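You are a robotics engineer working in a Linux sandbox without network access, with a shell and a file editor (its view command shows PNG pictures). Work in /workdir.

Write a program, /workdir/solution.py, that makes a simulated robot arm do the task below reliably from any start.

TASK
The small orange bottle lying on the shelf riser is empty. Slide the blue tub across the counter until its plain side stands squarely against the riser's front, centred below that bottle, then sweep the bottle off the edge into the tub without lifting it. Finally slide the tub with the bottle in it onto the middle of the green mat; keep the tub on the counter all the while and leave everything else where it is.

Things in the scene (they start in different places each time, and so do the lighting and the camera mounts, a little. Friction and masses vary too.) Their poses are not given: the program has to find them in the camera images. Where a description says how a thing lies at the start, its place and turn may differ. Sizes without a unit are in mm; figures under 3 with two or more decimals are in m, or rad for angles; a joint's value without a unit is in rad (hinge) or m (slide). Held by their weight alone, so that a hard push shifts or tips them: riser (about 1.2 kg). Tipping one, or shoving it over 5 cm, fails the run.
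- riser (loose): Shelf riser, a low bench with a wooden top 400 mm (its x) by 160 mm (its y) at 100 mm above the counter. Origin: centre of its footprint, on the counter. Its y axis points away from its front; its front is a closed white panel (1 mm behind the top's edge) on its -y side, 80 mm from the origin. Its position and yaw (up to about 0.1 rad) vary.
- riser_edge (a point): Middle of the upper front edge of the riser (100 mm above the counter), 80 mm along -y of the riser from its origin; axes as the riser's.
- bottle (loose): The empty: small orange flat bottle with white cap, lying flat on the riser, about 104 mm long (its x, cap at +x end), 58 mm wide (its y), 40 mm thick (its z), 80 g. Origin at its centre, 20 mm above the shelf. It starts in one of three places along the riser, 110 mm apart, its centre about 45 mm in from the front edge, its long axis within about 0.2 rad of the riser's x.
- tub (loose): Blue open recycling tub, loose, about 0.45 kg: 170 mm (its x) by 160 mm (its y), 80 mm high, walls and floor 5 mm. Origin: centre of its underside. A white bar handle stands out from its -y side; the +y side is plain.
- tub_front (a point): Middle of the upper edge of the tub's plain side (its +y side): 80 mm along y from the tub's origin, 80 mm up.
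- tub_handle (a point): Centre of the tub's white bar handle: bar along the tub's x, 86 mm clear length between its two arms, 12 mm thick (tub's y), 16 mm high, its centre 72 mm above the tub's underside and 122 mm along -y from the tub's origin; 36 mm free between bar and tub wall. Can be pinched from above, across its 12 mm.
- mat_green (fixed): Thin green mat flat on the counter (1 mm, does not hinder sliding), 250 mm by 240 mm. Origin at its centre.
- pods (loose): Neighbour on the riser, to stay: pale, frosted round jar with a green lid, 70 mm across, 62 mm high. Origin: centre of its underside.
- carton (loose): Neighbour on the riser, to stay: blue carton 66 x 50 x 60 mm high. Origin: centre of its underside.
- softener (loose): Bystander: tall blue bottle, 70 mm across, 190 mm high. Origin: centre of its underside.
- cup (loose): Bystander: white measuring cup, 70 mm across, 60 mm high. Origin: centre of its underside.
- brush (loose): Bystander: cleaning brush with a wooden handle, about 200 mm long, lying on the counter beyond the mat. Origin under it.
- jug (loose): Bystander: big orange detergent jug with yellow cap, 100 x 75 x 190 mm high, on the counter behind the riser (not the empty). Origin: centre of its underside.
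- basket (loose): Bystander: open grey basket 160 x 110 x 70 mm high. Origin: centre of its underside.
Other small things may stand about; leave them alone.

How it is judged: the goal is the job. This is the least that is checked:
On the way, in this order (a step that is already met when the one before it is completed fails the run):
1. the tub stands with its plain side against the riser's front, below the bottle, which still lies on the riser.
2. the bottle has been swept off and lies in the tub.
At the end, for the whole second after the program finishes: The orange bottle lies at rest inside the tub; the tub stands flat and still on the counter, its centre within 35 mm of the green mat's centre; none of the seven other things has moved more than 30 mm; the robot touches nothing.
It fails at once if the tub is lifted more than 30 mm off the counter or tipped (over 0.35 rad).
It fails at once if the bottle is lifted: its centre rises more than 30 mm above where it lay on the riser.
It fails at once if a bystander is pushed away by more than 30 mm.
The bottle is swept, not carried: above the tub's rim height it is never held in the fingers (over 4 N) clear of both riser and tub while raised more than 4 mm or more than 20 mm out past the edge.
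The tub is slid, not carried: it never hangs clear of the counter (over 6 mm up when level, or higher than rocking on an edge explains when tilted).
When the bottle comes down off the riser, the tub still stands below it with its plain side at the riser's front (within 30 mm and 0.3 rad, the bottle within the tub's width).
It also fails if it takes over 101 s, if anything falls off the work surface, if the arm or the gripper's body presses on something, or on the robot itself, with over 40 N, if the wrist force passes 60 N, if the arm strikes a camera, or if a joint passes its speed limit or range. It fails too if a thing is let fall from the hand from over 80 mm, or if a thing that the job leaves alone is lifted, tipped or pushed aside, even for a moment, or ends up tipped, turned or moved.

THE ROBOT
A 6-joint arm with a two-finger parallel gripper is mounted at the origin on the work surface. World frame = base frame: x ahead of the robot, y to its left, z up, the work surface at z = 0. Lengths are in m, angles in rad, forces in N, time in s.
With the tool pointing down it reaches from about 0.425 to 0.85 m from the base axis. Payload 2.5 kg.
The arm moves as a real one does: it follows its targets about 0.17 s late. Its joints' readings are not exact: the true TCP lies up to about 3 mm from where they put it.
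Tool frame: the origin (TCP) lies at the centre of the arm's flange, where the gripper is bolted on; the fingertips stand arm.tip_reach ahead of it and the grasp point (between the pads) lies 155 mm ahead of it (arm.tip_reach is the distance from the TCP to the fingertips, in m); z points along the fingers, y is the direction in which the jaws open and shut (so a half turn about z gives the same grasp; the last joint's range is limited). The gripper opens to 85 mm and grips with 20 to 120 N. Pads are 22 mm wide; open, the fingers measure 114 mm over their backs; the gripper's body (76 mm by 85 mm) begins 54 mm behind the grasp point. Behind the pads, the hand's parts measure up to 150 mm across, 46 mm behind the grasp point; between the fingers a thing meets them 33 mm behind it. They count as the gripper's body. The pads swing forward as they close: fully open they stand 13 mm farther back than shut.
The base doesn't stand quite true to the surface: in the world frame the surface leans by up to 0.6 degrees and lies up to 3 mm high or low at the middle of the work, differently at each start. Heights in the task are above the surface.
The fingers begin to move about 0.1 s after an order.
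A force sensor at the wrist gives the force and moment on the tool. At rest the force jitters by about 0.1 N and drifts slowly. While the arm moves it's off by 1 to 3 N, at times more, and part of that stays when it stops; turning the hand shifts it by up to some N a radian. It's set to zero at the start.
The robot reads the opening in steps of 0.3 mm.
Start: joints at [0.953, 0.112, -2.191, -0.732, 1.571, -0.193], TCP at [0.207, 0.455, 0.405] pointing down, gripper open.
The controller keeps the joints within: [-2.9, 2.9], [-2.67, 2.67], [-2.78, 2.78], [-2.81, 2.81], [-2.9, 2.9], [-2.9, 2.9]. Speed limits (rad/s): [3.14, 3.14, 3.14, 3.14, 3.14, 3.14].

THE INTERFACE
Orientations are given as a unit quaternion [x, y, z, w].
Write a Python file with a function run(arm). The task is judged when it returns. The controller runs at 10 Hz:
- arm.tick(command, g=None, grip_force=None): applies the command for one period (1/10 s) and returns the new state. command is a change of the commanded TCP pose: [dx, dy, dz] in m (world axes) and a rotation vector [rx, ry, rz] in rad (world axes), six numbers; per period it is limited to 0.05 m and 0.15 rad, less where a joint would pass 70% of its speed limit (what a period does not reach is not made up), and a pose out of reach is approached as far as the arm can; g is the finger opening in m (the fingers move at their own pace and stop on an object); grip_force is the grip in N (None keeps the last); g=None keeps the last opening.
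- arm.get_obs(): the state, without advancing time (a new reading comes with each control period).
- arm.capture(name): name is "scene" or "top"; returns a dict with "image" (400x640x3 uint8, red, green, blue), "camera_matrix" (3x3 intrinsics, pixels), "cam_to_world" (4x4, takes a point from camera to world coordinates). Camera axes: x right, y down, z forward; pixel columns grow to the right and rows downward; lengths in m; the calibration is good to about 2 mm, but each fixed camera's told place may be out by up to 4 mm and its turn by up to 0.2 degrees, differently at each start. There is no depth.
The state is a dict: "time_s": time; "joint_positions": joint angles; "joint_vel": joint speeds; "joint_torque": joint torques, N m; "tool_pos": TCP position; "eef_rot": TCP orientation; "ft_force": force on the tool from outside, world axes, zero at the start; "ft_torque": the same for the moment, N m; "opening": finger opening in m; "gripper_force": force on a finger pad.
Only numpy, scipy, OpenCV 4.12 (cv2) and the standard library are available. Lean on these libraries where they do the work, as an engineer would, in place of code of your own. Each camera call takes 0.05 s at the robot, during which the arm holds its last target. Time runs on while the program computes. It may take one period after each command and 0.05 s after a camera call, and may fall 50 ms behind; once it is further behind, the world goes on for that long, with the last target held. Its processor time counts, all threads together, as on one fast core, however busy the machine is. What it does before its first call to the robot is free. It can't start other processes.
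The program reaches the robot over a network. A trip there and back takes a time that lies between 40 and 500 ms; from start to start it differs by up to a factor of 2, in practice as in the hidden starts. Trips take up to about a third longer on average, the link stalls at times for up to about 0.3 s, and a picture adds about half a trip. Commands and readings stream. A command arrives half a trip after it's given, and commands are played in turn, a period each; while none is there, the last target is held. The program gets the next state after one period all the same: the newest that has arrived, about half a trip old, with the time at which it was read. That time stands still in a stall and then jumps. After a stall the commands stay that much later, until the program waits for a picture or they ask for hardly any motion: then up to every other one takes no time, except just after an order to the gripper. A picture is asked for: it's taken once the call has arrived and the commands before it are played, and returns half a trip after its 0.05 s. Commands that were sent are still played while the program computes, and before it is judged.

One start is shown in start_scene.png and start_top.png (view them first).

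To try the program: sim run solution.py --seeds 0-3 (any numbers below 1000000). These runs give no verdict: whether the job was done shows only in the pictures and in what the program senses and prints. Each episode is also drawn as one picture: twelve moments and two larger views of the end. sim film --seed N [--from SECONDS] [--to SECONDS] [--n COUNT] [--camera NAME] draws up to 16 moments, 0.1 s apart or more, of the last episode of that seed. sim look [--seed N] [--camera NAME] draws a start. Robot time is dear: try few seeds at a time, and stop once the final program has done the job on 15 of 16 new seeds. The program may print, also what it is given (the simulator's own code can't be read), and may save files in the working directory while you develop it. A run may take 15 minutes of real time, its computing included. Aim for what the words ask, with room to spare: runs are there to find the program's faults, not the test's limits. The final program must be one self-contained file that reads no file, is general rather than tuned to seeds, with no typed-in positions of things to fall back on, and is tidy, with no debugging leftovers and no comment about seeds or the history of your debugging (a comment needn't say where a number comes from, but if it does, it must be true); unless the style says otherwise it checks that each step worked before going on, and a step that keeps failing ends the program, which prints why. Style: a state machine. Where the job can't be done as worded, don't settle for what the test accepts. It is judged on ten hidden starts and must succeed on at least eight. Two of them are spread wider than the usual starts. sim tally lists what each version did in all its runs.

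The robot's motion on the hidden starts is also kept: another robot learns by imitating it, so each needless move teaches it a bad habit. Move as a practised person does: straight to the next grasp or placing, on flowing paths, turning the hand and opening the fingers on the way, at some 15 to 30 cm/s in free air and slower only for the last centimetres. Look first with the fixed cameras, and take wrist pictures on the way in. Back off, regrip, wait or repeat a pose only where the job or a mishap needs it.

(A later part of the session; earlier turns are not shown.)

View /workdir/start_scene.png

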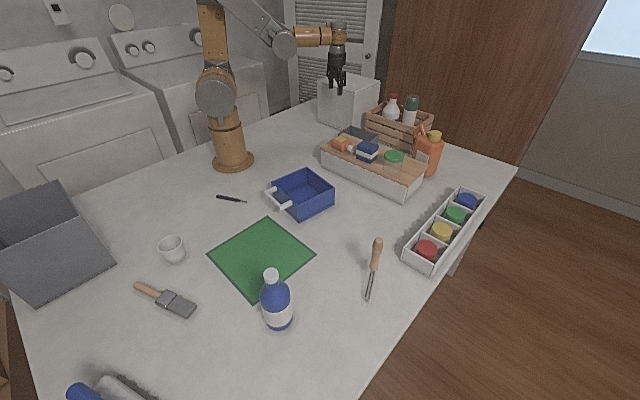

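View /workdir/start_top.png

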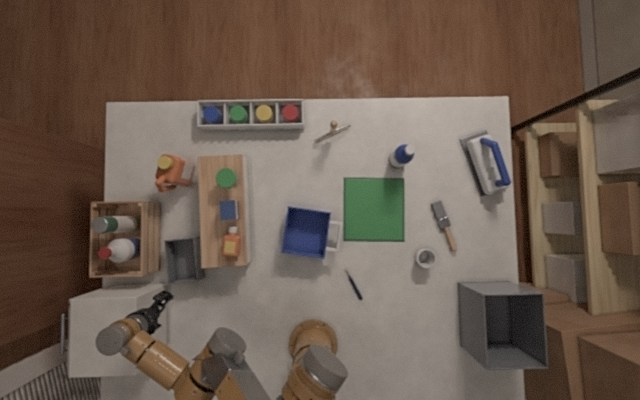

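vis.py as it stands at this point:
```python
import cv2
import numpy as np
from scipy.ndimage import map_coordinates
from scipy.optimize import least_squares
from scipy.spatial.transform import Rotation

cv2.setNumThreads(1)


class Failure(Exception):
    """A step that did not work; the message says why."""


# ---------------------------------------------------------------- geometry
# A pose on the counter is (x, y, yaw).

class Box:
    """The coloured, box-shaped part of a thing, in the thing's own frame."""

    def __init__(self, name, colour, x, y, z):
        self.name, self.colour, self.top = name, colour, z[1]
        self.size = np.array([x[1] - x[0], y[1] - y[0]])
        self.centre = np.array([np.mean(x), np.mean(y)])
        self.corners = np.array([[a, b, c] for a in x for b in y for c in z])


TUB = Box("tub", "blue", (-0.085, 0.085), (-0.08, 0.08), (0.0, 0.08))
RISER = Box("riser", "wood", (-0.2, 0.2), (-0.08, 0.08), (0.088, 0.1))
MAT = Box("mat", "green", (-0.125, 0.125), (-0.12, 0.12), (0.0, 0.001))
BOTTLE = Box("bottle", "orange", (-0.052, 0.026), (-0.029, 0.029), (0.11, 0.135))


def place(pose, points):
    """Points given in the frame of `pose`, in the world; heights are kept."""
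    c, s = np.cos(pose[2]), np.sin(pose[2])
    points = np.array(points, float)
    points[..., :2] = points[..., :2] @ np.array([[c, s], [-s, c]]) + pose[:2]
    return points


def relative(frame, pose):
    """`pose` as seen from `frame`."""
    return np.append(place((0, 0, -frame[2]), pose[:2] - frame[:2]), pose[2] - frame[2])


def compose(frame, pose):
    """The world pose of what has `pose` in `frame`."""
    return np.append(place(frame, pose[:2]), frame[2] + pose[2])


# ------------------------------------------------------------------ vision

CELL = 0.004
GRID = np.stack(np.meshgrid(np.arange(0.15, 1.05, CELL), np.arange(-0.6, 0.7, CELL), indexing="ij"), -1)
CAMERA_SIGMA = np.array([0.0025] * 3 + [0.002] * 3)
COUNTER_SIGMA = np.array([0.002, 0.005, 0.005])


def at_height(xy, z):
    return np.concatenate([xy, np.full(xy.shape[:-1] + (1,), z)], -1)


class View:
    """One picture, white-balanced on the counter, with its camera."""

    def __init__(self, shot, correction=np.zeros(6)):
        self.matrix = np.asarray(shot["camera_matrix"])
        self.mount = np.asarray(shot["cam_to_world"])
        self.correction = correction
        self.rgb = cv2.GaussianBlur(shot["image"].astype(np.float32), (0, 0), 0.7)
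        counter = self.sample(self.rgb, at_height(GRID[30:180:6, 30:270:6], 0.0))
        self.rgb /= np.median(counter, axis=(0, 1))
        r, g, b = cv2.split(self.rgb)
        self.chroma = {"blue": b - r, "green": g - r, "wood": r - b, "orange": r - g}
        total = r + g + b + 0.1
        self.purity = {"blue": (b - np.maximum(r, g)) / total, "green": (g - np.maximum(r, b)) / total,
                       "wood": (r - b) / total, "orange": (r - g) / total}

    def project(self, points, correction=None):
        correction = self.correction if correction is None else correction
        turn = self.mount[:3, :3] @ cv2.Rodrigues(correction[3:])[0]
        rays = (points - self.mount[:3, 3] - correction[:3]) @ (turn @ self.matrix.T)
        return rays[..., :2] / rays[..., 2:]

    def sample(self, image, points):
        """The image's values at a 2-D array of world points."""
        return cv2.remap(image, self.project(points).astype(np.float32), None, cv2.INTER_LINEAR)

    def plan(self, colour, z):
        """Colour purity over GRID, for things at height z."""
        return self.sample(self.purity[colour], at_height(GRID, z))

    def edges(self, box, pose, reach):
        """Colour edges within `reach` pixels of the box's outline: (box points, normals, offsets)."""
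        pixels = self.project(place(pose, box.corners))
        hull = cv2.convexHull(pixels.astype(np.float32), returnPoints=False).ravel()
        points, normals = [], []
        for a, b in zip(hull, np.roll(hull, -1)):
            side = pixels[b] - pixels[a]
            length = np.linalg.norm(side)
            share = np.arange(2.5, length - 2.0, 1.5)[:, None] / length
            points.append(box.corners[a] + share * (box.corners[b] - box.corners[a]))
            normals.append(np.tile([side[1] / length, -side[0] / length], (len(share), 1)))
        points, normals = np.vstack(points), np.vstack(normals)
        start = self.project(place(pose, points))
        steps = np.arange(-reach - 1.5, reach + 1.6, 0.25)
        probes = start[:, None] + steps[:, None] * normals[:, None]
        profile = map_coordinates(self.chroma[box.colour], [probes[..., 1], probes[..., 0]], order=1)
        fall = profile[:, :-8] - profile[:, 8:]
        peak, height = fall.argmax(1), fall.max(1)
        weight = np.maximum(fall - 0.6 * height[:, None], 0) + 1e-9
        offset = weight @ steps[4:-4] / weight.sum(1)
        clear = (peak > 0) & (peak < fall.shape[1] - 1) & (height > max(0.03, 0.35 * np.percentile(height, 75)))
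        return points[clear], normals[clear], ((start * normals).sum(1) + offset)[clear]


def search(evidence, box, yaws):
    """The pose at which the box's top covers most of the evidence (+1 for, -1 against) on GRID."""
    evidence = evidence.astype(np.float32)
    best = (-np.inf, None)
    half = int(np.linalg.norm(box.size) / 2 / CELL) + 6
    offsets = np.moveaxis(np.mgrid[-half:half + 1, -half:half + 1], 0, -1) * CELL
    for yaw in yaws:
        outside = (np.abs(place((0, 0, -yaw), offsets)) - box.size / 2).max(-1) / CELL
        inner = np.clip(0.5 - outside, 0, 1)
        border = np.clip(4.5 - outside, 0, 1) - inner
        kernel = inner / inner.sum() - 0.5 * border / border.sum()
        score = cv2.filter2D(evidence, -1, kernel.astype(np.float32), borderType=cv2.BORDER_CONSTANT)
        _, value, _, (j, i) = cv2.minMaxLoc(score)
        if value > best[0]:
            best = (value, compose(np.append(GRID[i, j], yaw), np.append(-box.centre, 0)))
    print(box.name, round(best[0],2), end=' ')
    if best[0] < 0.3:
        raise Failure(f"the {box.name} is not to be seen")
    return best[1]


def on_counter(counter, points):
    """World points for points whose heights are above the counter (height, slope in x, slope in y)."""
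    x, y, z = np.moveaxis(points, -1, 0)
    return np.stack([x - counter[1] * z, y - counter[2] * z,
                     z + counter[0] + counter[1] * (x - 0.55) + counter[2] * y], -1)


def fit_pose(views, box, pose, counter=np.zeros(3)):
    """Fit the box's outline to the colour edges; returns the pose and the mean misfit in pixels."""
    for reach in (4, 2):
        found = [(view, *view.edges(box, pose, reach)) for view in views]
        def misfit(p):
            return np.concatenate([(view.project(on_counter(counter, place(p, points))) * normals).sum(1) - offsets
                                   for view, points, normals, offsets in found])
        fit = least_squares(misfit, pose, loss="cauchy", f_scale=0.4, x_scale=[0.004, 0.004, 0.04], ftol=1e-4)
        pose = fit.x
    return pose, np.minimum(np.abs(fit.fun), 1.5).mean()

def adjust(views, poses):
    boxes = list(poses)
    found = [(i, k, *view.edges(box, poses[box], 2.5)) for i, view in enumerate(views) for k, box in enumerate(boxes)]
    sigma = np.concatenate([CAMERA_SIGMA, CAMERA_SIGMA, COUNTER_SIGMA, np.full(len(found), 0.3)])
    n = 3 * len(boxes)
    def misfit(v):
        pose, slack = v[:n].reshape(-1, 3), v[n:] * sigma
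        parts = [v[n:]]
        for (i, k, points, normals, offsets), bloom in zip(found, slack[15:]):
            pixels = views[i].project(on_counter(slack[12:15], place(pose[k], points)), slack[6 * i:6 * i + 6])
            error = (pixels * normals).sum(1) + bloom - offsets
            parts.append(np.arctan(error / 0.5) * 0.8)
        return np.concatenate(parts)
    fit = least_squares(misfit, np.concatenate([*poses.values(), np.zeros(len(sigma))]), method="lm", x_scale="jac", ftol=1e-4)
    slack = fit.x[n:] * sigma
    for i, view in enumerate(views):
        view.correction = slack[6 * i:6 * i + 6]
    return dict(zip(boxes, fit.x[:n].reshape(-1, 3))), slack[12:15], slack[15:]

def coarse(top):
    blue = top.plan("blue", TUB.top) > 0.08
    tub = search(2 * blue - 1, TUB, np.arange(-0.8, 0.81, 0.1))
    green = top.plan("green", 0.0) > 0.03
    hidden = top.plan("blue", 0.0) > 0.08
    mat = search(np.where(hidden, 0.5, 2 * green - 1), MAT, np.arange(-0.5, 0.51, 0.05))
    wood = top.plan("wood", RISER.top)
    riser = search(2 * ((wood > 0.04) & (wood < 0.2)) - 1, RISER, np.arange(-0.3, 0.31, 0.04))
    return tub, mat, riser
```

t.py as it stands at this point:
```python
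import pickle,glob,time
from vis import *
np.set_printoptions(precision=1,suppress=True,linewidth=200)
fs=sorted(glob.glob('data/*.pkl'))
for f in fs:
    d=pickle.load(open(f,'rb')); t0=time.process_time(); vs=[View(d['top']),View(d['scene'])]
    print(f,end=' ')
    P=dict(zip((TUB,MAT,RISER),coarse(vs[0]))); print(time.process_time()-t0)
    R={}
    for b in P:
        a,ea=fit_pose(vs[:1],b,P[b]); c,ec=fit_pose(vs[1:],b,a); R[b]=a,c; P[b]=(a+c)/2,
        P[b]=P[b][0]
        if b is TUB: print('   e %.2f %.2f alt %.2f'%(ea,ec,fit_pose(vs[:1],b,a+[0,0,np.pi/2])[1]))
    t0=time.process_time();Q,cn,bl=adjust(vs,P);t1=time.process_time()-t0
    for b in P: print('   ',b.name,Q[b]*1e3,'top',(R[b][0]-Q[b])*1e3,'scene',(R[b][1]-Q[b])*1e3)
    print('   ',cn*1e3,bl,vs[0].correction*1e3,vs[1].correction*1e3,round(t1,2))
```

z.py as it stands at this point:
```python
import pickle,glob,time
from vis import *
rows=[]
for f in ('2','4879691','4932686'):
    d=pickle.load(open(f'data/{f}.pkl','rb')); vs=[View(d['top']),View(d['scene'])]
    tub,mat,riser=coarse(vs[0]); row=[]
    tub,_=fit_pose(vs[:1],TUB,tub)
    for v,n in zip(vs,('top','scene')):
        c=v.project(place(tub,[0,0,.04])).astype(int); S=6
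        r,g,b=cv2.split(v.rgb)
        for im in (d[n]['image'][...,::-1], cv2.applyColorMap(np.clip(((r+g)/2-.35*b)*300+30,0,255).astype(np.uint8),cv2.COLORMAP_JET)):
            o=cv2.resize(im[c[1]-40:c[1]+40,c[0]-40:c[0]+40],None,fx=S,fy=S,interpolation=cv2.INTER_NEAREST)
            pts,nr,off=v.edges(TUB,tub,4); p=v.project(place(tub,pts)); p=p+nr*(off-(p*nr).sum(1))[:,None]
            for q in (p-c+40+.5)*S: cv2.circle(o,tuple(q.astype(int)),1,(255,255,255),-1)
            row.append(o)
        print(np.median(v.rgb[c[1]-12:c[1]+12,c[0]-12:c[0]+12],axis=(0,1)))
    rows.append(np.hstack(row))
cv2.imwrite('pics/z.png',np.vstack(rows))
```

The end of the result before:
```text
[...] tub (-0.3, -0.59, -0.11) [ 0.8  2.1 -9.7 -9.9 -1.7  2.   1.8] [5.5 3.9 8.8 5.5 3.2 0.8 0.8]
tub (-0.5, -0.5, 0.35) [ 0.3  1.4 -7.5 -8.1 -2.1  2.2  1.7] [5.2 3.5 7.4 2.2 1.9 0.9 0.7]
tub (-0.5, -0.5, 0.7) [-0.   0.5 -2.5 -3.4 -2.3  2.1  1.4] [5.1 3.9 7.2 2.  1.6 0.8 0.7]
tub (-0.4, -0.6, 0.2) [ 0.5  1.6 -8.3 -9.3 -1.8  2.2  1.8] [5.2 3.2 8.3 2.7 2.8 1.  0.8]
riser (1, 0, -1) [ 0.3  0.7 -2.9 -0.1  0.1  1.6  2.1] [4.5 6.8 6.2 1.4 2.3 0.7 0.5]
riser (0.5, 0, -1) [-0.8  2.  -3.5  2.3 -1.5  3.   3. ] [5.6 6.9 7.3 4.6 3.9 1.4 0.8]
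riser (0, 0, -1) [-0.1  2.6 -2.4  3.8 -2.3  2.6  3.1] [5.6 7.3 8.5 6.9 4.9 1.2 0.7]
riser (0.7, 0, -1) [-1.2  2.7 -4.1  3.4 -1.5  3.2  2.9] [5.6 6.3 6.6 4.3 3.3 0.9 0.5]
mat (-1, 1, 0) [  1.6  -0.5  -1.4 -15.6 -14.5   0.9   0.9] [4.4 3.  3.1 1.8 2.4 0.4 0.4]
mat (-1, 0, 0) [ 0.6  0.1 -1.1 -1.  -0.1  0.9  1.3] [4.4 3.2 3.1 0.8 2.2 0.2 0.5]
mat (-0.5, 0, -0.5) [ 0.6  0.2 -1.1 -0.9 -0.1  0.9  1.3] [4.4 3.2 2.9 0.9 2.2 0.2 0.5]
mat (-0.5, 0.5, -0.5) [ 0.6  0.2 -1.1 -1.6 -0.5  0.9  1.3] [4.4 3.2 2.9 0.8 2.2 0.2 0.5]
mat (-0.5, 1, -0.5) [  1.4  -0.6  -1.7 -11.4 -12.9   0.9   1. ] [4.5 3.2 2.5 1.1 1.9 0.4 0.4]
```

```bash
cd /workdir; python3 - <<'E'
s=open('vis.py').read()
s=s[:s.index('class View:')]+'''class View:
    """One picture, white-balanced on the counter, with its camera."""

    def __init__(self, shot, correction):
        self.matrix = np.asarray(shot["camera_matrix"])
        self.mount = np.asarray(shot["cam_to_world"])
        self.correction = correction
        self.rgb = cv2.GaussianBlur(shot["image"].astype(np.float32), (0, 0), 0.7)
        self.rgb /= np.median(self.sample(at_height(GRID[30:180:6, 30:270:6], 0.0)), axis=(0, 1))

    def project(self, points, correction=None):
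        correction = self.correction if correction is None else correction
        turn = self.mount[:3, :3] @ cv2.Rodrigues(correction[3:])[0]
        rays = (points - self.mount[:3, 3] - correction[:3]) @ (turn @ self.matrix.T)
        return rays[..., :2] / rays[..., 2:]

    def read(self, pixels):
        return cv2.remap(self.rgb, pixels.astype(np.float32), None, cv2.INTER_LINEAR)

    def sample(self, points):
        """The colours at a 2-D array of world points."""
        return self.read(self.project(points))

    def purity(self, colour, points):
        """How strongly a 2-D array of world points shows the colour, whatever the shading."""
        r, g, b = cv2.split(self.sample(points))
        excess = {"blue": b - np.maximum(r, g), "green": g - np.maximum(r, b), "warm": r - b}[colour]
        return excess / (r + g + b + 0.1)

    def edges(self, box, pose, reach):
        """Edges within `reach` pixels of the box's outline: (points on the box, normals, offsets)."""
        pixels = self.project(place(pose, box.corners))
        hull = cv2.convexHull(pixels.astype(np.float32), returnPoints=False).ravel()
        points, normals = [], []
        for a, b in zip(hull, np.roll(hull, -1)):
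            side = pixels[b] - pixels[a]
            length = np.linalg.norm(side)
            share = np.arange(2.5, length - 2.0, 1.5)[:, None] / length
            points.append(box.corners[a] + share * (box.corners[b] - box.corners[a]))
            normals.append(np.tile([side[1] / length, -side[0] / length], (len(share), 1)))
        points, normals = np.vstack(points), np.vstack(normals)
        start = self.project(place(pose, points))
        steps = np.arange(-reach - 1.5, reach + 1.6, 0.25)
        profile = self.read(start[:, None] + steps[:, None] * normals[:, None]) @ box.contrast
        fall = profile[:, :-8] - profile[:, 8:]
        peak, height = fall.argmax(1), fall.max(1)
        weight = np.maximum(fall - 0.6 * height[:, None], 0) + 1e-9
        offsets = (start * normals).sum(1) + weight @ steps[4:-4] / weight.sum(1)
        clear = (peak > 0) & (peak < fall.shape[1] - 1) & (height > max(0.03, 0.3 * np.percentile(height, 75)))
        return points[clear], normals[clear], offsets[clear]


def search(evidence, grid, box, yaws):
    """The pose at which the box's top best matches the evidence (+1 for, -1 against) over `grid`."""
    half = int(np.linalg.norm(box.size) / 2 / CELL) + 6
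    offsets = np.moveaxis(np.mgrid[-half:half + 1, -half:half + 1], 0, -1) * CELL
    best, pose = 0.4, None
    for yaw in yaws:
        outside = (np.abs(place((0, 0, -yaw), offsets)) - box.size / 2).max(-1) / CELL
        inner = np.clip(0.5 - outside, 0, 1)
        border = np.clip(4.5 - outside, 0, 1) - inner
        kernel = (inner / inner.sum() - 0.5 * border / border.sum()).astype(np.float32)
        score = cv2.filter2D(evidence.astype(np.float32), -1, kernel, borderType=cv2.BORDER_CONSTANT)
        _, value, _, (j, i) = cv2.minMaxLoc(score)
        if value > best:
            best, pose = value, compose(np.append(grid[i, j], yaw), np.append(-box.centre, 0))
    if pose is None:
        raise Failure(f"the {box.name} is not to be seen")
    return pose


def on_counter(counter, points):
    """World points for points whose heights are above the counter (height, slope in x, slope in y)."""
    x, y, z = np.moveaxis(np.asarray(points), -1, 0)
    rise = counter[0] + counter[1] * (x - GRID_MIDDLE[0]) + counter[2] * (y - GRID_MIDDLE[1])
    return np.stack([x - counter[1] * z, y - counter[2] * z, z + rise], -1)


def fit_pose(views, box, pose, counter, reaches=(4, 3, 2)):
    """Move the pose until the box's outline lies on the edges in the views."""
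    for reach in reaches:
        found = [(view, *view.edges(box, pose, reach)) for view in views]
        if sum(len(offsets) for *_, offsets in found) < 12:
            raise Failure(f"the {box.name}'s outline is not to be seen")

        def misfit(trial):
            return np.concatenate([(view.project(on_counter(counter, place(trial, points))) * normals).sum(1) - offsets
                                   for view, points, normals, offsets in found])

        pose = least_squares(misfit, pose, loss="soft_l1" if reach > 2 else "cauchy", f_scale=0.5,
                             x_scale=[0.004, 0.004, 0.04], ftol=1e-4).x
    return pose


def adjust(views, poses):
    """Refine the poses, the cameras' mounts and the counter's lean together; returns poses and counter."""
    boxes = list(poses)
    found = [(i, k, *view.edges(box, fit_pose([view], box, poses[box], np.zeros(3), (4, 3)), 2))
             for i, view in enumerate(views) for k, box in enumerate(boxes)]
    sigma = np.concatenate([CAMERA_SIGMA, CAMERA_SIGMA, COUNTER_SIGMA, np.full(len(found), BLOOM_SIGMA)])
    count = 3 * len(boxes)

    def misfit(unknowns):
        trial, slack = unknowns[:count].reshape(-1, 3), unknowns[count:] * sigma
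        parts = [unknowns[count:]]
        for (i, k, points, normals, offsets), bloom in zip(found, slack[15:]):
            pixels = views[i].project(on_counter(slack[12:15], place(trial[k], points)), slack[6 * i:6 * i + 6])
            error = ((pixels * normals).sum(1) + bloom - offsets) / EDGE_SIGMA
            parts.append(error / (1 + (2 * error) ** 2) ** 0.25)
        return np.concatenate(parts)

    start = np.concatenate([*poses.values(), np.zeros(len(sigma))])
    unknowns = least_squares(misfit, start, method="lm", x_scale="jac", ftol=1e-3).x
    slack = unknowns[count:] * sigma
    for i, view in enumerate(views):
        view.correction = slack[6 * i:6 * i + 6]
    return dict(zip(boxes, unknowns[:count].reshape(-1, 3))), slack[12:15]


def handle_contrast(views, tub):
    """How much brighter than its surroundings the place is where the handle's bar should be."""
    strips = place(tub, [[(x, HANDLE[1] + y, TUB.top) for x in np.linspace(-0.035, 0.035, 12)]
                         for y in (-0.016, 0.0, 0.016)])
    return sum(view.sample(strips).min(-1).mean(1) @ [-0.5, 1.0, -0.5] for view in views)


def find_tub(views):
    top = views[0]
    blue = top.purity("blue", at_height(GRID, TUB.top)) > 0.05
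    pose = search(2 * blue - 1, GRID, TUB, np.arange(-0.8, 0.8, 0.13))
    pose = fit_pose([top], TUB, pose, np.zeros(3), (4,))
    turns = [pose + (0, 0, k * np.pi / 2) for k in (-1, 0, 1)]
    return max((turn for turn in turns if abs(turn[2]) < 1.3), key=lambda turn: handle_contrast(views, turn))


def find_mat(top):
    points = at_height(GRID, 0.0)
    green, hidden = top.purity("green", points) > 0.025, top.purity("blue", points) > 0.05
    return search(np.where(hidden, 0.5, 2 * green - 1), GRID, MAT, np.arange(-0.48, 0.5, 0.08))


def find_riser(top):
    warmth = top.purity("warm", at_height(GRID, RISER.top))
    return search(2 * ((warmth > 0.04) & (warmth < 0.22)) - 1, GRID, RISER, np.arange(-0.3, 0.31, 0.05))


def find_bottle(views, riser, counter):
    """The bottle's pose on the riser, where it is what is warmer in colour than the wood."""
    shelf = np.stack(np.meshgrid(np.arange(-0.2, 0.2, CELL), np.arange(-0.1, 0.08, CELL), indexing="ij"), -1)
    warmth = views[0].purity("warm", place(riser, at_height(shelf, BOTTLE.top)))
    wood = np.median(warmth[warmth > 0.04])
    orange = warmth > max(1.3 * wood, (wood + np.percentile(warmth, 98)) / 2)
    pose = compose(riser, search(2 * orange - 1, shelf, BOTTLE, np.arange(-0.4, 0.41, 0.05)))
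    return fit_pose(views, BOTTLE, pose, counter, (2, 2))
'''
s=s.replace('''colour, x, y, z):
        self.name, self.colour, self.top = name, colour, z[1]
''','''contrast, x, y, z):
        self.name, self.top = name, z[1]
        self.contrast = np.array(contrast)  # mix of red, green and blue that falls across the outline
''').replace('"blue", (-0.085','(-0.5, -0.5, 0.7), (-0.085').replace('"wood", (-0.2','(1, 0, -1), (-0.2').replace('"green", (-0.125','(-0.5, 0.5, -0.5), (-0.125').replace('"orange", (-0.052, 0.026), (-0.029, 0.029), (0.11, 0.135))','(1, -0.5, -0.5), (-0.052, 0.026), (-0.029, 0.029), (0.105, 0.135))\nHANDLE = np.array([0.0, -0.122, 0.0])')
s=s.replace("CAMERA_SIGMA =","GRID_MIDDLE = GRID.mean((0, 1))\nEDGE_SIGMA = 1.0\nBLOOM_SIGMA = 0.3\nCAMERA_SIGMA =").replace("from scipy.ndimage import map_coordinates\n","")
open('vis.py','w').write(s)
E
cat > t.py <<'E'
import pickle,glob,time
from vis import *
np.set_printoptions(precision=1,suppress=True,linewidth=200)
fs=sorted(glob.glob('data/*.pkl')); ims=[]
for f in fs:
    d=pickle.load(open(f,'rb')); t0=time.process_time(); vs=[View(d[n],np.zeros(6)) for n in('top','scene')]
    P={TUB:find_tub(vs),MAT:find_mat(vs[0]),RISER:find_riser(vs[0])}; t1=time.process_time()
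    Q,cn=adjust(vs,P); t2=time.process_time(); b=find_bottle(vs,Q[RISER],cn)
    print(f[5:],*[Q[k]*1e3 for k in Q],'bottle',relative(Q[RISER],b)*1e3,cn*1e3,'%.2f %.2f %.2f'%(t1-t0,t2-t1,time.process_time()-t2))
    print('     hc',[round(handle_contrast(vs,Q[TUB]+[0,0,k*1.57]),2) for k in(-1,0,1)],*[(fit_pose([v],k,Q[k],cn)-Q[k])*1e3 for k in (TUB,RISER) for v in vs])
    Q[BOTTLE]=b; row=[]
    for v,n in zip(vs,('top','scene')):
        c=v.project(place(b,[0,0,.12])).astype(int); S=5
        o=cv2.resize(d[n]['image'][c[1]-22:c[1]+22,c[0]-22:c[0]+22,::-1],None,fx=S,fy=S,interpolation=cv2.INTER_CUBIC)
        for k in Q:
            p=(v.project(on_counter(cn,place(Q[k],k.corners)))-c+22.5)*S
            cv2.polylines(o,[cv2.convexHull(p.astype(np.int32))],True,(0,255,0),1)
        row.append(o)
    ims.append(np.hstack(row))
cv2.imwrite('pics/z.png',np.vstack([np.hstack(ims[i:i+4]) for i in range(0,16,4)]))
E
OMP_NUM_THREADS=1 python3 t.py
```

View /workdir/pics/z.png

```text
0.pkl [ 637.7  -58.8 -149.4] [ 537.9 -273.9  156.4] [521.7 163.8  18.8] bottle [  97.7  -29.4 -153.2] [-1.9  5.3  0.2] 0.30 0.15 0.04
     hc [np.float64(0.07), np.float64(1.1), np.float64(-0.18)] [-1.8 -0.2 -1.3] [-0.5 -0.1 -1.4] [ 0.3  1.1 -0.1] [-0.1 -0.   4.5]
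1.pkl [641.8 -14.2 -22.1] [ 503.  -218.4  -72.2] [456.9 231.9 -82.5] bottle [  -1.5  -33.1 -217.3] [-0.4  2.4  3. ] 0.27 0.15 0.03
     hc [np.float64(0.03), np.float64(0.88), np.float64(0.16)] [-1.5  0.2 -9.2] [-0.3 -1.5 14.2] [-0.1 -0.1 -0.5] [ 0.7 -0.1  2.6]
2.pkl [ 511.4  -32.5 -362.8] [ 470.3 -240.3   43.8] [444.3 223.9 -98.4] bottle [ -2.6 -32.  108.2] [ 1.4 -0.8  3.2] 0.27 0.23 0.04
     hc [np.float64(0.01), np.float64(1.25), np.float64(0.03)] [-0.1 -0.3  0.6] [-0.5 -0.7  0.1] [-0.1 -0.  -0.3] [0.6 0.  0.4]
3.pkl [ 555.4 -108.4 -263.9] [ 496.8 -207.3   90.2] [569.3 305.9  84.1] bottle [-109.6  -35.1  -10.3] [-1.9 -2.  -0.2] 0.25 0.20 0.04
     hc [np.float64(-0.01), np.float64(1.1), np.float64(-0.0)] [-1.2  0.2 -5.2] [ 0.2 -0.1 -0.1] [ 0.  0. -0.] [ 0.1 -0.5 -2.7]
4385684.pkl [ 635.1  -36.1 -401.6] [ 508.2 -297.3    6. ] [465.  328.7 -55.8] bottle [109.7 -30.  279.8] [-0.  3.  2.] 0.29 0.16 0.04
     hc [np.float64(0.01), np.float64(0.88), np.float64(-0.17)] [-1.5 -0.1 -3.5] [-0.6 -0.5  1.7] [-0.2 -0.  -0.2] [0.9 0.1 0.6]
4492019.pkl [ 507.8 -199.1 -449.3] [ 499.9 -257.1   38.3] [575.5 196.  -95.1] bottle [ 103.6  -33.5 -209.6] [-1.3  0.8 -2.7] 0.29 0.15 0.02
     hc [np.float64(-0.04), np.float64(1.07), np.float64(-0.06)] [-0.6 -0.9  6. ] [ 0.3  0.2 -1. ] [0.1 0.1 0.4] [ 0.2 -0.4  0.8]
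4501870.pkl [533.4 -92.6 433.5] [ 497.  -212.2  113.6] [520.9 314.  -95.4] bottle [  1.6 -29.7 -12.7] [-1.5  3.3  4.7] 0.29 0.17 0.04
     hc [np.float64(0.06), np.float64(0.65), np.float64(0.03)] [-0.7 -0.1 -1.9] [ 1.2 -0.5  4.4] [ 0.1  0.  -0.1] [-0.1 -0.4 -0.5]
4554259.pkl [ 534.6 -141.9  -20.4] [ 532.1 -239.9   -1.6] [500.8 287.1 -88.4] bottle [-107.5  -32.4 -133.3] [ 0.3 -3.1  1.4] 0.24 0.19 0.04
     hc [np.float64(-0.07), np.float64(1.26), np.float64(0.05)] [ 0.3  0.2 -4.7] [ 0.1 -0.3  2.5] [-0.  -0.  -0.5] [ 0.1 -0.1  2.2]
4563543.pkl [617.7 -29.6  -3.7] [ 480.6 -220.2   72. ] [468.5 201.4 -46.3] bottle [  -1.5  -32.2 -191.8] [-1.1  2.1  4.7] 0.26 0.17 0.04
     hc [np.float64(0.01), np.float64(0.63), np.float64(0.11)] [-1.8  0.3  1.2] [-0.1 -0.5  4.7] [ 0.1  0.1 -0. ] [-0.2 -0.3  0.4]
4584209.pkl [510.5   2.  563.7] [ 535.2 -214.3 -175.4] [525.7 303.5 -67.7] bottle [-110.4  -37.2 -239. ] [-1.6  5.9 -4.9] 0.22 0.12 0.02
     hc [np.float64(0.06), np.float64(0.99), np.float64(0.01)] [-1.1  1.2 -5.9] [ 0.8 -0.4  5.5] [ 0.   0.1 -1.2] [ 0.2 -0.5  3. ]
4639149.pkl [ 512.2  -59.2 -149.3] [ 522.7 -207.8  152.2] [584.1 205.7  51.5] bottle [-108.2  -31.5  214. ] [-0.9 -1.8 -4.4] 0.24 0.21 0.02
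     hc [np.float64(0.03), np.float64(1.24), np.float64(0.07)] [ 0.4 -0.   0.1] [-0.5 -0.1  6.4] [-0.1  0.1  0.5] [ 0.3 -0.7 -0.9]
4717104.pkl [ 489.6 -165.7 -148.1] [ 500.5 -258.5 -185.6] [560.9 331.9  71. ] bottle [ -0.4 -29.7 395.1] [-0.5  5.5 -2.1] 0.24 0.15 0.03
     hc [np.float64(0.03), np.float64(1.02), np.float64(-0.05)] [ -1.7  -0.1 -12.7] [ 0.8 -0.1  5.4] [ 0.1  0.  -1.2] [-0.3 -0.1  4.6]
4826067.pkl [550.1 -31.9 227.2] [ 473.8 -267.1 -194.5] [431.5 198.2  55.9] bottle [  1.8 -35.  -80.9] [-1.2 -1.3 -2.6] 0.26 0.18 0.04
     hc [np.float64(-0.02), np.float64(0.83), np.float64(0.12)] [ -1.   -0.3 -11.8] [ 0.1 -0.9  6.1] [-0.1 -0.1 -0.5] [0.2 0.4 2.2]
4879691.pkl [578.5 -50.2  59.5] [ 538.2 -250.7  198. ] [560.3 212.1 -51.4] bottle [-110.1  -31.8 -198.2] [-0.6 -1.6 -1.2] 0.18 0.08 0.03
     hc [np.float64(0.0), np.float64(1.4), np.float64(-0.05)] [ 0.1 -0.   2.1] [-0.2 -0.5  3.8] [-0.1  0.   0.4] [ 0.5 -0.5 -0.6]
4916172.pkl [565.5  16.2 614.6] [ 485.7 -211.6  -72.9] [541.1 244.3 -73.2] bottle [  0.7 -30.  179.5] [ 0.2 -0.4  2. ] 0.25 0.19 0.04
     hc [np.float64(0.0), np.float64(0.56), np.float64(0.0)] [-0.2  0.7  1.6] [ 0.2 -0.8  3.7] [ 0.  -0.1 -0.4] [-0.1  0.6  2.1]
4932686.pkl [ 582.2 -132.9 -237.8] [ 469.1 -283.7  105.9] [594.  283.1 -30.4] bottle [  -0.9  -35.6 -173.6] [ 1.  -0.6  1.2] 0.20 0.13 0.03
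     hc [np.float64(-0.0), np.float64(1.42), np.float64(-0.27)] [-0.8 -0.2  5.3] [ 0.3 -0.2 -3.6] [-0.4 -0.  -1.2] [-0.5 -0.2  5.7]
```

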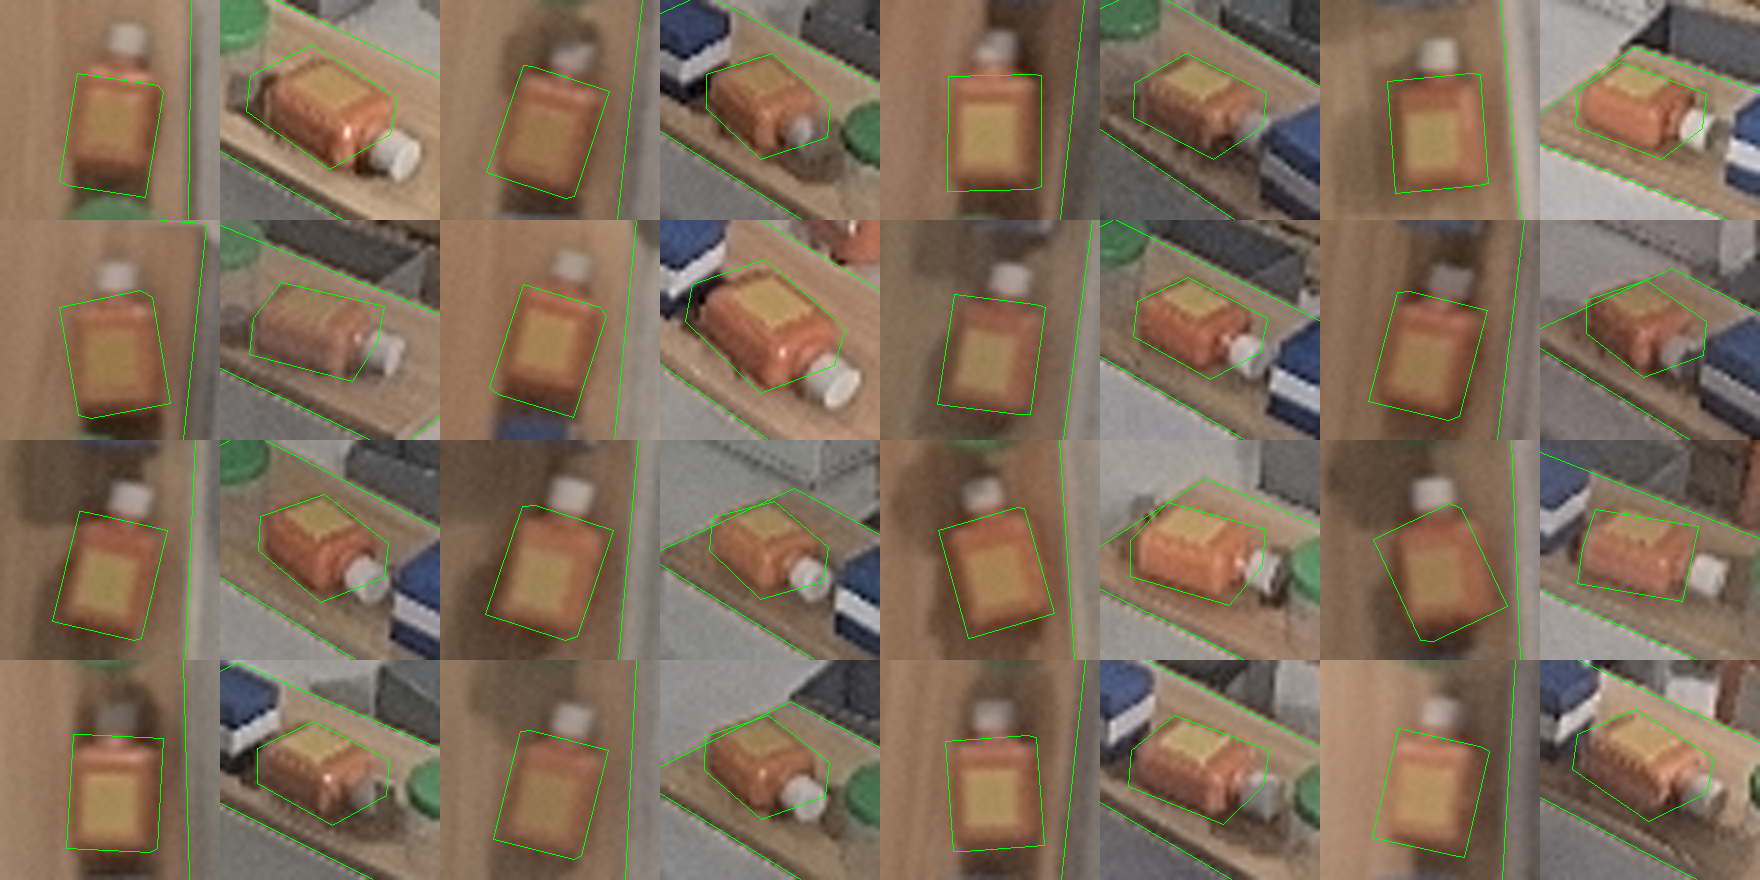

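```bash
cd /workdir; cat > t3.py <<'E'
import pickle,glob,time
from vis import *
np.set_printoptions(precision=0,suppress=True,linewidth=200)
fs=sorted(glob.glob('data/*.pkl')); ims=[]
for f in fs:
    d=pickle.load(open(f,'rb')); vs=[View(d[n],np.zeros(6)) for n in('top','scene')]
    P={TUB:find_tub(vs),MAT:find_mat(vs[0]),RISER:find_riser(vs[0])}
    Q,cn=adjust(vs,P); riser=Q[RISER]
    shelf = np.stack(np.meshgrid(np.arange(-0.2, 0.2, CELL), np.arange(-0.1, 0.08, CELL), indexing="ij"), -1)
    c=vs[0].sample(on_counter(cn,place(riser,at_height(shelf,.13))))
    out=[];row=[]
    for w in ((1,0,-1),(1,-1,0),(1,-.5,-.5),(1,-.4,-.9)):
        e=c@np.array(w); wood=np.median(e[:,30:40]); hi=np.percentile(e,98)
        ev=np.clip((e-wood)/(hi-wood)*3-1.2,-1,1)
        row.append(cv2.resize(((ev+1)*127).astype(np.uint8),None,fx=2.2,fy=2.2))
        try: out.append(search(ev,shelf,BOTTLE,np.arange(-.3,.31,.05))*1e3)
        except Failure: out.append(None)
    print(f,*out); ims.append(np.hstack(row))
cv2.imwrite('pics/z.png',np.vstack([np.hstack(ims[i:i+4]) for i in range(0,16,4)]))
E
OMP_NUM_THREADS=1 python3 t3.py
```

View /workdir/pics/z.png

```text
data/0.pkl [113. -29. -50.] [113. -29. -50.] [113. -29. -50.] [105. -28.  -0.]
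data/1.pkl [   1.  -34. -150.] [   1.  -34. -150.] [   1.  -34. -150.] [ -3. -32.  -0.]
data/2.pkl [  1. -31.  50.] [  1. -31. 100.] [  1. -31.  50.] [  1. -39.  50.]
data/3.pkl [-111.  -41.  -50.] [-111.  -45.  -50.] [-111.  -39.   50.] [-111.  -41.  -50.]
data/4385684.pkl [113. -34. 150.] [113. -38. 150.] [113. -34. 150.] [105. -39. 100.]
data/4492019.pkl [ 113.  -33. -100.] [ 113.  -33. -100.] [ 113.  -33. -100.] [109. -33. -50.]
data/4501870.pkl [  1. -37. -50.] [  1. -35.  50.] [  1. -37. -50.] [   1.  -34. -150.]
data/4554259.pkl [-107.  -34. -150.] [-107.  -33. -100.] [-107.  -34. -150.] [-111.  -37.  -50.]
data/4563543.pkl [  -3.  -34. -150.] [  -3.  -34. -150.] [  -3.  -34. -150.] [  -3.  -34. -150.]
data/4584209.pkl [-111.  -42. -150.] [-111.  -42. -150.] [-111.  -42. -150.] [-111.  -42. -150.]
data/4639149.pkl [-107.  -38.  150.] [-107.  -38.  150.] [-107.  -38.  150.] [-107.  -43.   50.]
data/4717104.pkl [  1. -38. 150.] [  1. -38. 150.] [  1. -38. 150.] [  1. -38. 150.]
data/4826067.pkl [  1. -33. -50.] [  1. -37. -50.] [  1. -33. -50.] [  -7.  -38. -150.]
data/4879691.pkl [-111.  -35. -200.] [-111.  -35. -200.] [-111.  -35. -200.] [-112.  -36. -300.]
data/4916172.pkl [  1. -30. 150.] [  1. -34. 150.] [  1. -30. 150.] [  1. -35. 100.]
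data/4932686.pkl [  1. -33. -50.] [  1. -37. -50.] [  1. -33. -50.] [  -4.  -44. -300.]
```

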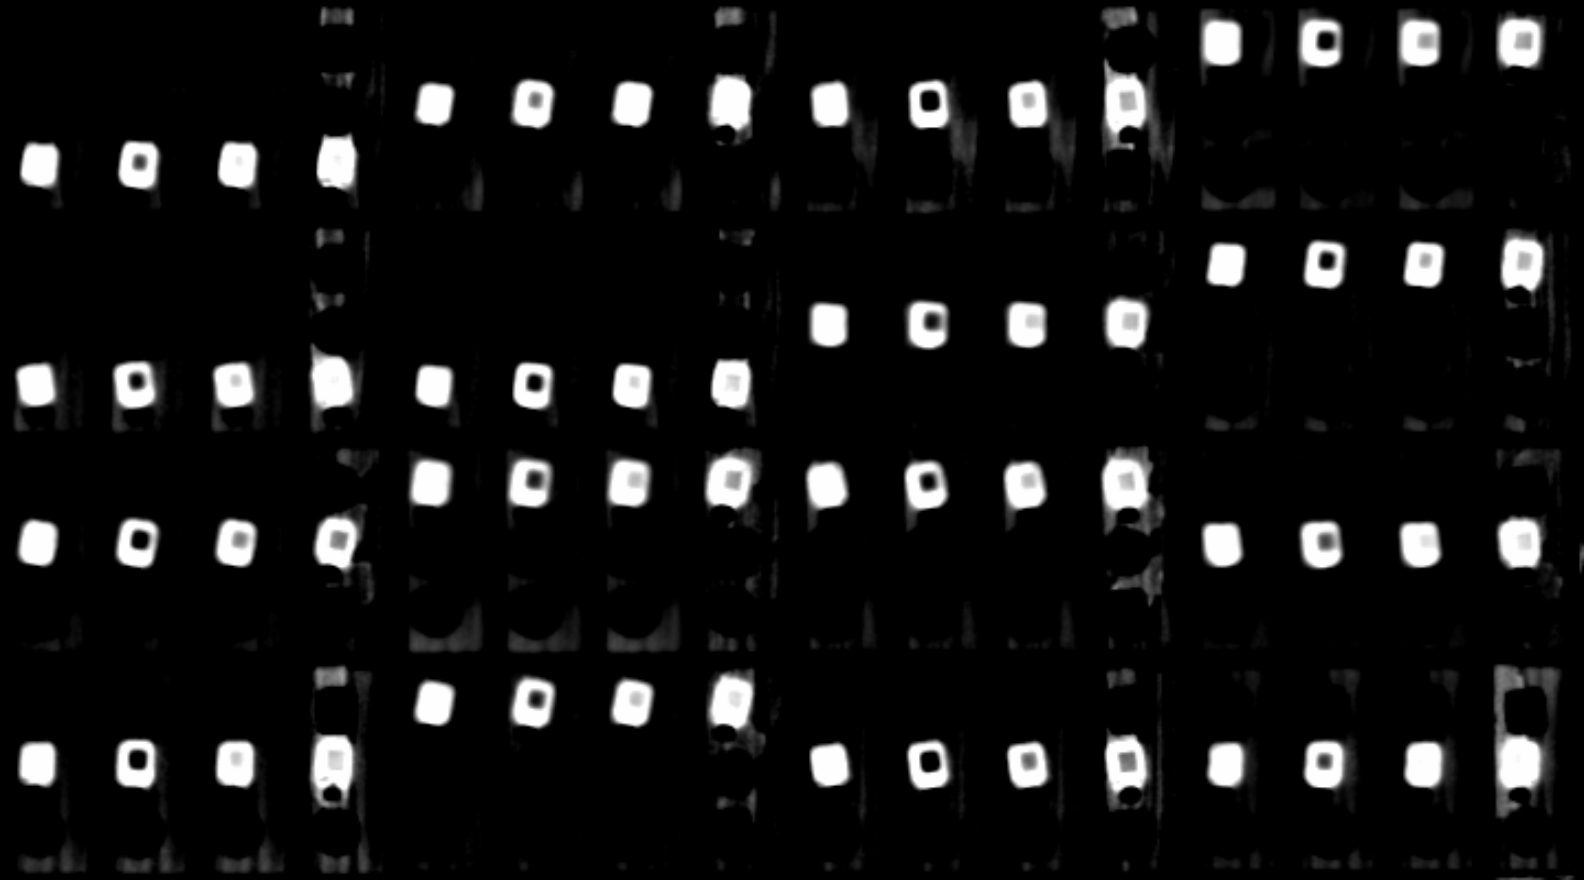

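```bash
cd /workdir; python3 - <<'E'
s=open('vis.py').read()
s=s[:s.index('def find_bottle')]+'''def find_bottle(top, riser, counter):
    """The bottle's pose on the riser, where it is what is warmer in colour than the wood."""
    shelf = np.stack(np.meshgrid(np.arange(-0.2, 0.2, CELL), np.arange(-0.1, 0.08, CELL), indexing="ij"), -1)
    warmth = top.sample(on_counter(counter, place(riser, at_height(shelf, BOTTLE.top)))) @ BOTTLE.contrast
    wood, orange = np.median(warmth[:, 30:40]), np.percentile(warmth, 98)
    evidence = np.clip(3 * (warmth - wood) / (orange - wood) - 1.2, -1, 1)
    return compose(riser, search(evidence, shelf, BOTTLE, np.arange(-0.3, 0.31, 0.05)))
'''
s=s.replace('(1, -0.5, -0.5), (-0.052, 0.026), (-0.029, 0.029), (0.105, 0.135)','(1, 0, -1), (-0.052, 0.024), (-0.029, 0.029), (0.1, 0.13)')
open('vis.py','w').write(s)
E
cat > ctl.py <<'E'


# ------------------------------------------------------------------ motion
PERIOD = 0.1
GRASP_REACH = 0.155
TURN_RADIUS = 0.22
ACCELERATION = 0.5


def trajectory(start, legs):
    """Hand poses (x, y, z, yaw), one per period, along legs (pose, speed, radius of the corner after it)."""
    metric = np.array([1, 1, 1, TURN_RADIUS])
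    corners = np.array([start] + [leg[0] for leg in legs]) * metric
    spans = np.diff(corners, axis=0)
    lengths = np.linalg.norm(spans, axis=1) + 1e-9
    radii = np.array([0.0] + [leg[2] for leg in legs[:-1]] + [0.0])
    shrink = np.minimum(1, lengths / (radii[:-1] + radii[1:] + 1e-9))[:, None]
    entries = corners[:-1] + spans / lengths[:, None] * radii[:-1, None] * shrink
    exits = corners[1:] - spans / lengths[:, None] * radii[1:, None] * shrink
    share = np.linspace(0, 1, 40)[:, None]
    points, limits = [], []
    for i, (_, speed, _) in enumerate(legs):
        points.append(entries[i] + share * (exits[i] - entries[i]))
        limits.append(np.full(len(share), speed))
        if i + 1 < len(legs):
            points.append((1 - share) ** 2 * exits[i] + 2 * share * (1 - share) * corners[i + 1] + share ** 2 * entries[i + 1])
            limits.append(np.linspace(speed, legs[i + 1][1], len(share)))
    points, limits = np.vstack(points), np.concatenate(limits)
    distance = np.append(0, np.cumsum(np.linalg.norm(np.diff(points, axis=0), axis=1)))
    limits[[0, -1]] = 0
    speed = np.sqrt((limits ** 2 + 2 * ACCELERATION * np.abs(distance[:, None] - distance)).min(1))
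    time = np.append(0, np.cumsum(2 * np.diff(distance) / (speed[1:] + speed[:-1] + 1e-9)))
    ticks = np.linspace(0, time[-1], int(time[-1] / PERIOD) + 2)[1:]
    return np.column_stack([np.interp(ticks, time, column) for column in points.T]) / metric


def downward(yaw):
    return Rotation.from_euler("xz", [np.pi, yaw])


class Hand:
    def __init__(self, arm):
        self.arm = arm
        self.state = arm.get_obs()
        self.tcp = np.array(self.state["tool_pos"])
        self.turn = Rotation.from_quat(self.state["eef_rot"])
        x_axis = self.turn.apply([1, 0, 0])
        self.pose = np.append(self.tcp - (0, 0, GRASP_REACH), np.arctan2(x_axis[1], x_axis[0]))

    def step(self, pose, opening=None, grip=None):
        tcp, turn = pose[:3] + (0, 0, GRASP_REACH), downward(pose[3])
        command = np.concatenate([tcp - self.tcp, (turn * self.turn.inv()).as_rotvec()])
        self.state = self.arm.tick(command, opening, grip)
        self.tcp, self.turn, self.pose = tcp, turn, pose

    def move(self, legs, opening=None):
        for pose in trajectory(self.pose, legs):
            self.step(pose, opening)

    def hold(self, n, opening=None, grip=None):
        for _ in range(n):
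            self.step(self.pose, opening, grip)


def run(arm):
    np.set_printoptions(precision=4, suppress=True)
    hand = Hand(arm)
    names = ("top", "scene")
    views = [View(arm.capture(n), np.zeros(6)) for n in names]
    poses, counter = adjust(views, {TUB: find_tub(views), MAT: find_mat(views[0]), RISER: find_riser(views[0])})
    tub, mat, riser = poses[TUB], poses[MAT], poses[RISER]
    bottle = relative(riser, find_bottle(views[0], riser, counter))
    print(tub, mat, riser, bottle, counter)
    def at(pose, z, turn=0):
        return np.append(on_counter(counter, np.append(pose[:2], z)), pose[2] + turn)
    def handle(t, z=0.075): return at(compose(t, HANDLE), z)
    def look(t):
        for n, v in zip(names, views):
            w = View(arm.capture(n), v.correction)
            try: print(n, relative(riser, fit_pose([w], TUB, t, counter)), relative(riser, t))
            except Failure as e: print(e)
    hand.move([(handle(tub, 0.25), 0.28, 0.12), (handle(tub, 0.115), 0.2, 0.0), (handle(tub), 0.08, 0)], 0.034)
    hand.hold(5); hand.hold(10, 0.0, 40); look(tub)
    dock = compose(riser, np.array([bottle[0], -0.16, 0]))
    pre = compose(dock, np.array([0, -0.04, 0]))
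    hand.move([(handle(pre), 0.15, 0.03), (handle(compose(dock, np.array([0, -0.008, 0]))), 0.06, 0), (handle(dock), 0.02, 0)])
    hand.hold(8); look(dock)
    hand.hold(6, 0.034)
    def shelf(y, z): return at(compose(riser, np.array([bottle[0] - 0.01, y, 0])), z, np.pi / 2)
    back = bottle[1] + 0.029 + 0.011 + 0.018
    hand.move([(handle(dock, 0.21), 0.25, 0.08), (shelf(back, 0.21), 0.28, 0.04), (shelf(back, 0.128), 0.12, 0.008), (shelf(-0.085, 0.128), 0.07, 0.01),
       (shelf(-0.1, 0.18), 0.2, 0.03), (handle(dock, 0.18), 0.28, 0.06), (handle(dock, 0.115), 0.2, 0.0), (handle(dock), 0.08, 0)])
    hand.hold(3); hand.hold(8, 0.0, 40); look(dock)
    goal = np.append(mat[:2], dock[2])
    hand.move([(handle(pre), 0.15, 0.03), (handle(goal), 0.15, 0)])
    hand.hold(3); hand.hold(6, 0.034)
    hand.move([(handle(goal, 0.16), 0.2, 0)])
    hand.hold(3); look(goal)
E
cat > devtail.py <<'E'


_run = run
def run(arm):
    import pickle
    class Log:
        tip_reach = arm.tip_reach
        ev = []
        def get_obs(s): o = arm.get_obs(); s.ev.append(('obs', o)); return o
        def capture(s, n): c = arm.capture(n); s.ev.append(('cap', n, c)); return c
        def tick(s, c, g=None, grip_force=None):
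            o = arm.tick(c, g, grip_force); s.ev.append(('tick', np.array(c), g, o)); return o
    L = Log()
    try: _run(L)
    finally:
        k = [e for e in L.ev if e[0] == 'cap' and e[1] == 'top'][0][2]['cam_to_world'][0, 3]
        print('log', int(k * 1e7)); pickle.dump(L.ev, open(f'logs/{int(k*1e7)}.pkl', 'wb'))
E
mkdir -p logs; cat vis.py ctl.py devtail.py > dev.py; sim run dev.py --seeds 2-3
```

```text
seed 2: ran (26.31 s, 0.12 s of it while the program computed)
  peaks (forces smoothed over 0.04 s; joint_speed as a share of its limit): {'wrist_N': 10.87, 'joint_speed': 0.4}
  printed:
    [ 0.6418 -0.0142 -0.0224] [ 0.5029 -0.2185 -0.0719] [ 0.4568  0.2318 -0.0827] [ 0.0018 -0.0341 -0.15  ] [-0.0003  0.0025  0.0031]
    top [ 0.2032 -0.227   0.0598] [ 0.2048 -0.2299  0.0603]
    scene [ 0.2038 -0.2272  0.0707] [ 0.2048 -0.2299  0.0603]
    top [ 0.0002 -0.1569  0.0014] [ 0.0018 -0.16    0.    ]
    scene [-0.0005 -0.1543 -0.0298] [ 0.0018 -0.16    0.    ]
    top [ 0.0003 -0.1558  0.0022] [ 0.0018 -0.16    0.    ]
    scene [-0.0004 -0.1543 -0.0196] [ 0.0018 -0.16    0.    ]
    top [ 0.0831 -0.4398  0.0091] [ 0.0832 -0.4449  0.    ]
    scene [ 0.085  -0.4425  0.018 ] [ 0.0832 -0.4449  0.    ]
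    log 4546179
seed 3: ran (26.02 s, 0.2 s of it while the program computed)
  peaks (forces smoothed over 0.04 s; joint_speed as a share of its limit): {'wrist_N': 8.84, 'joint_speed': 0.29}
  printed:
    [ 0.6377 -0.0588 -0.1496] [ 0.5379 -0.2739  0.1562] [0.5217 0.1637 0.0187] [ 0.11  -0.028 -0.   ] [-0.0019  0.0052  0.0005]
    top [ 0.1102 -0.2234 -0.1646] [ 0.1119 -0.2247 -0.1683]
    scene [ 0.1109 -0.2236 -0.1664] [ 0.1119 -0.2247 -0.1683]
    top [ 0.1083 -0.1582 -0.0007] [ 0.11 -0.16  0.  ]
    scene [ 0.1092 -0.1566  0.011 ] [ 0.11 -0.16  0.  ]
    top [ 0.1086 -0.1563 -0.013 ] [ 0.11 -0.16  0.  ]
    scene [ 0.109  -0.1506  0.0156] [ 0.11 -0.16  0.  ]
    top [ 0.0081 -0.4352 -0.0024] [ 0.008  -0.4378  0.    ]
    scene [ 0.0102 -0.4364  0.01  ] [ 0.008  -0.4378  0.    ]
    log 4573815
seed 2 drawn, picture: /workdir/pics/film_18_2.png
seed 3 drawn, picture: /workdir/pics/film_18_3.png
2 run
```

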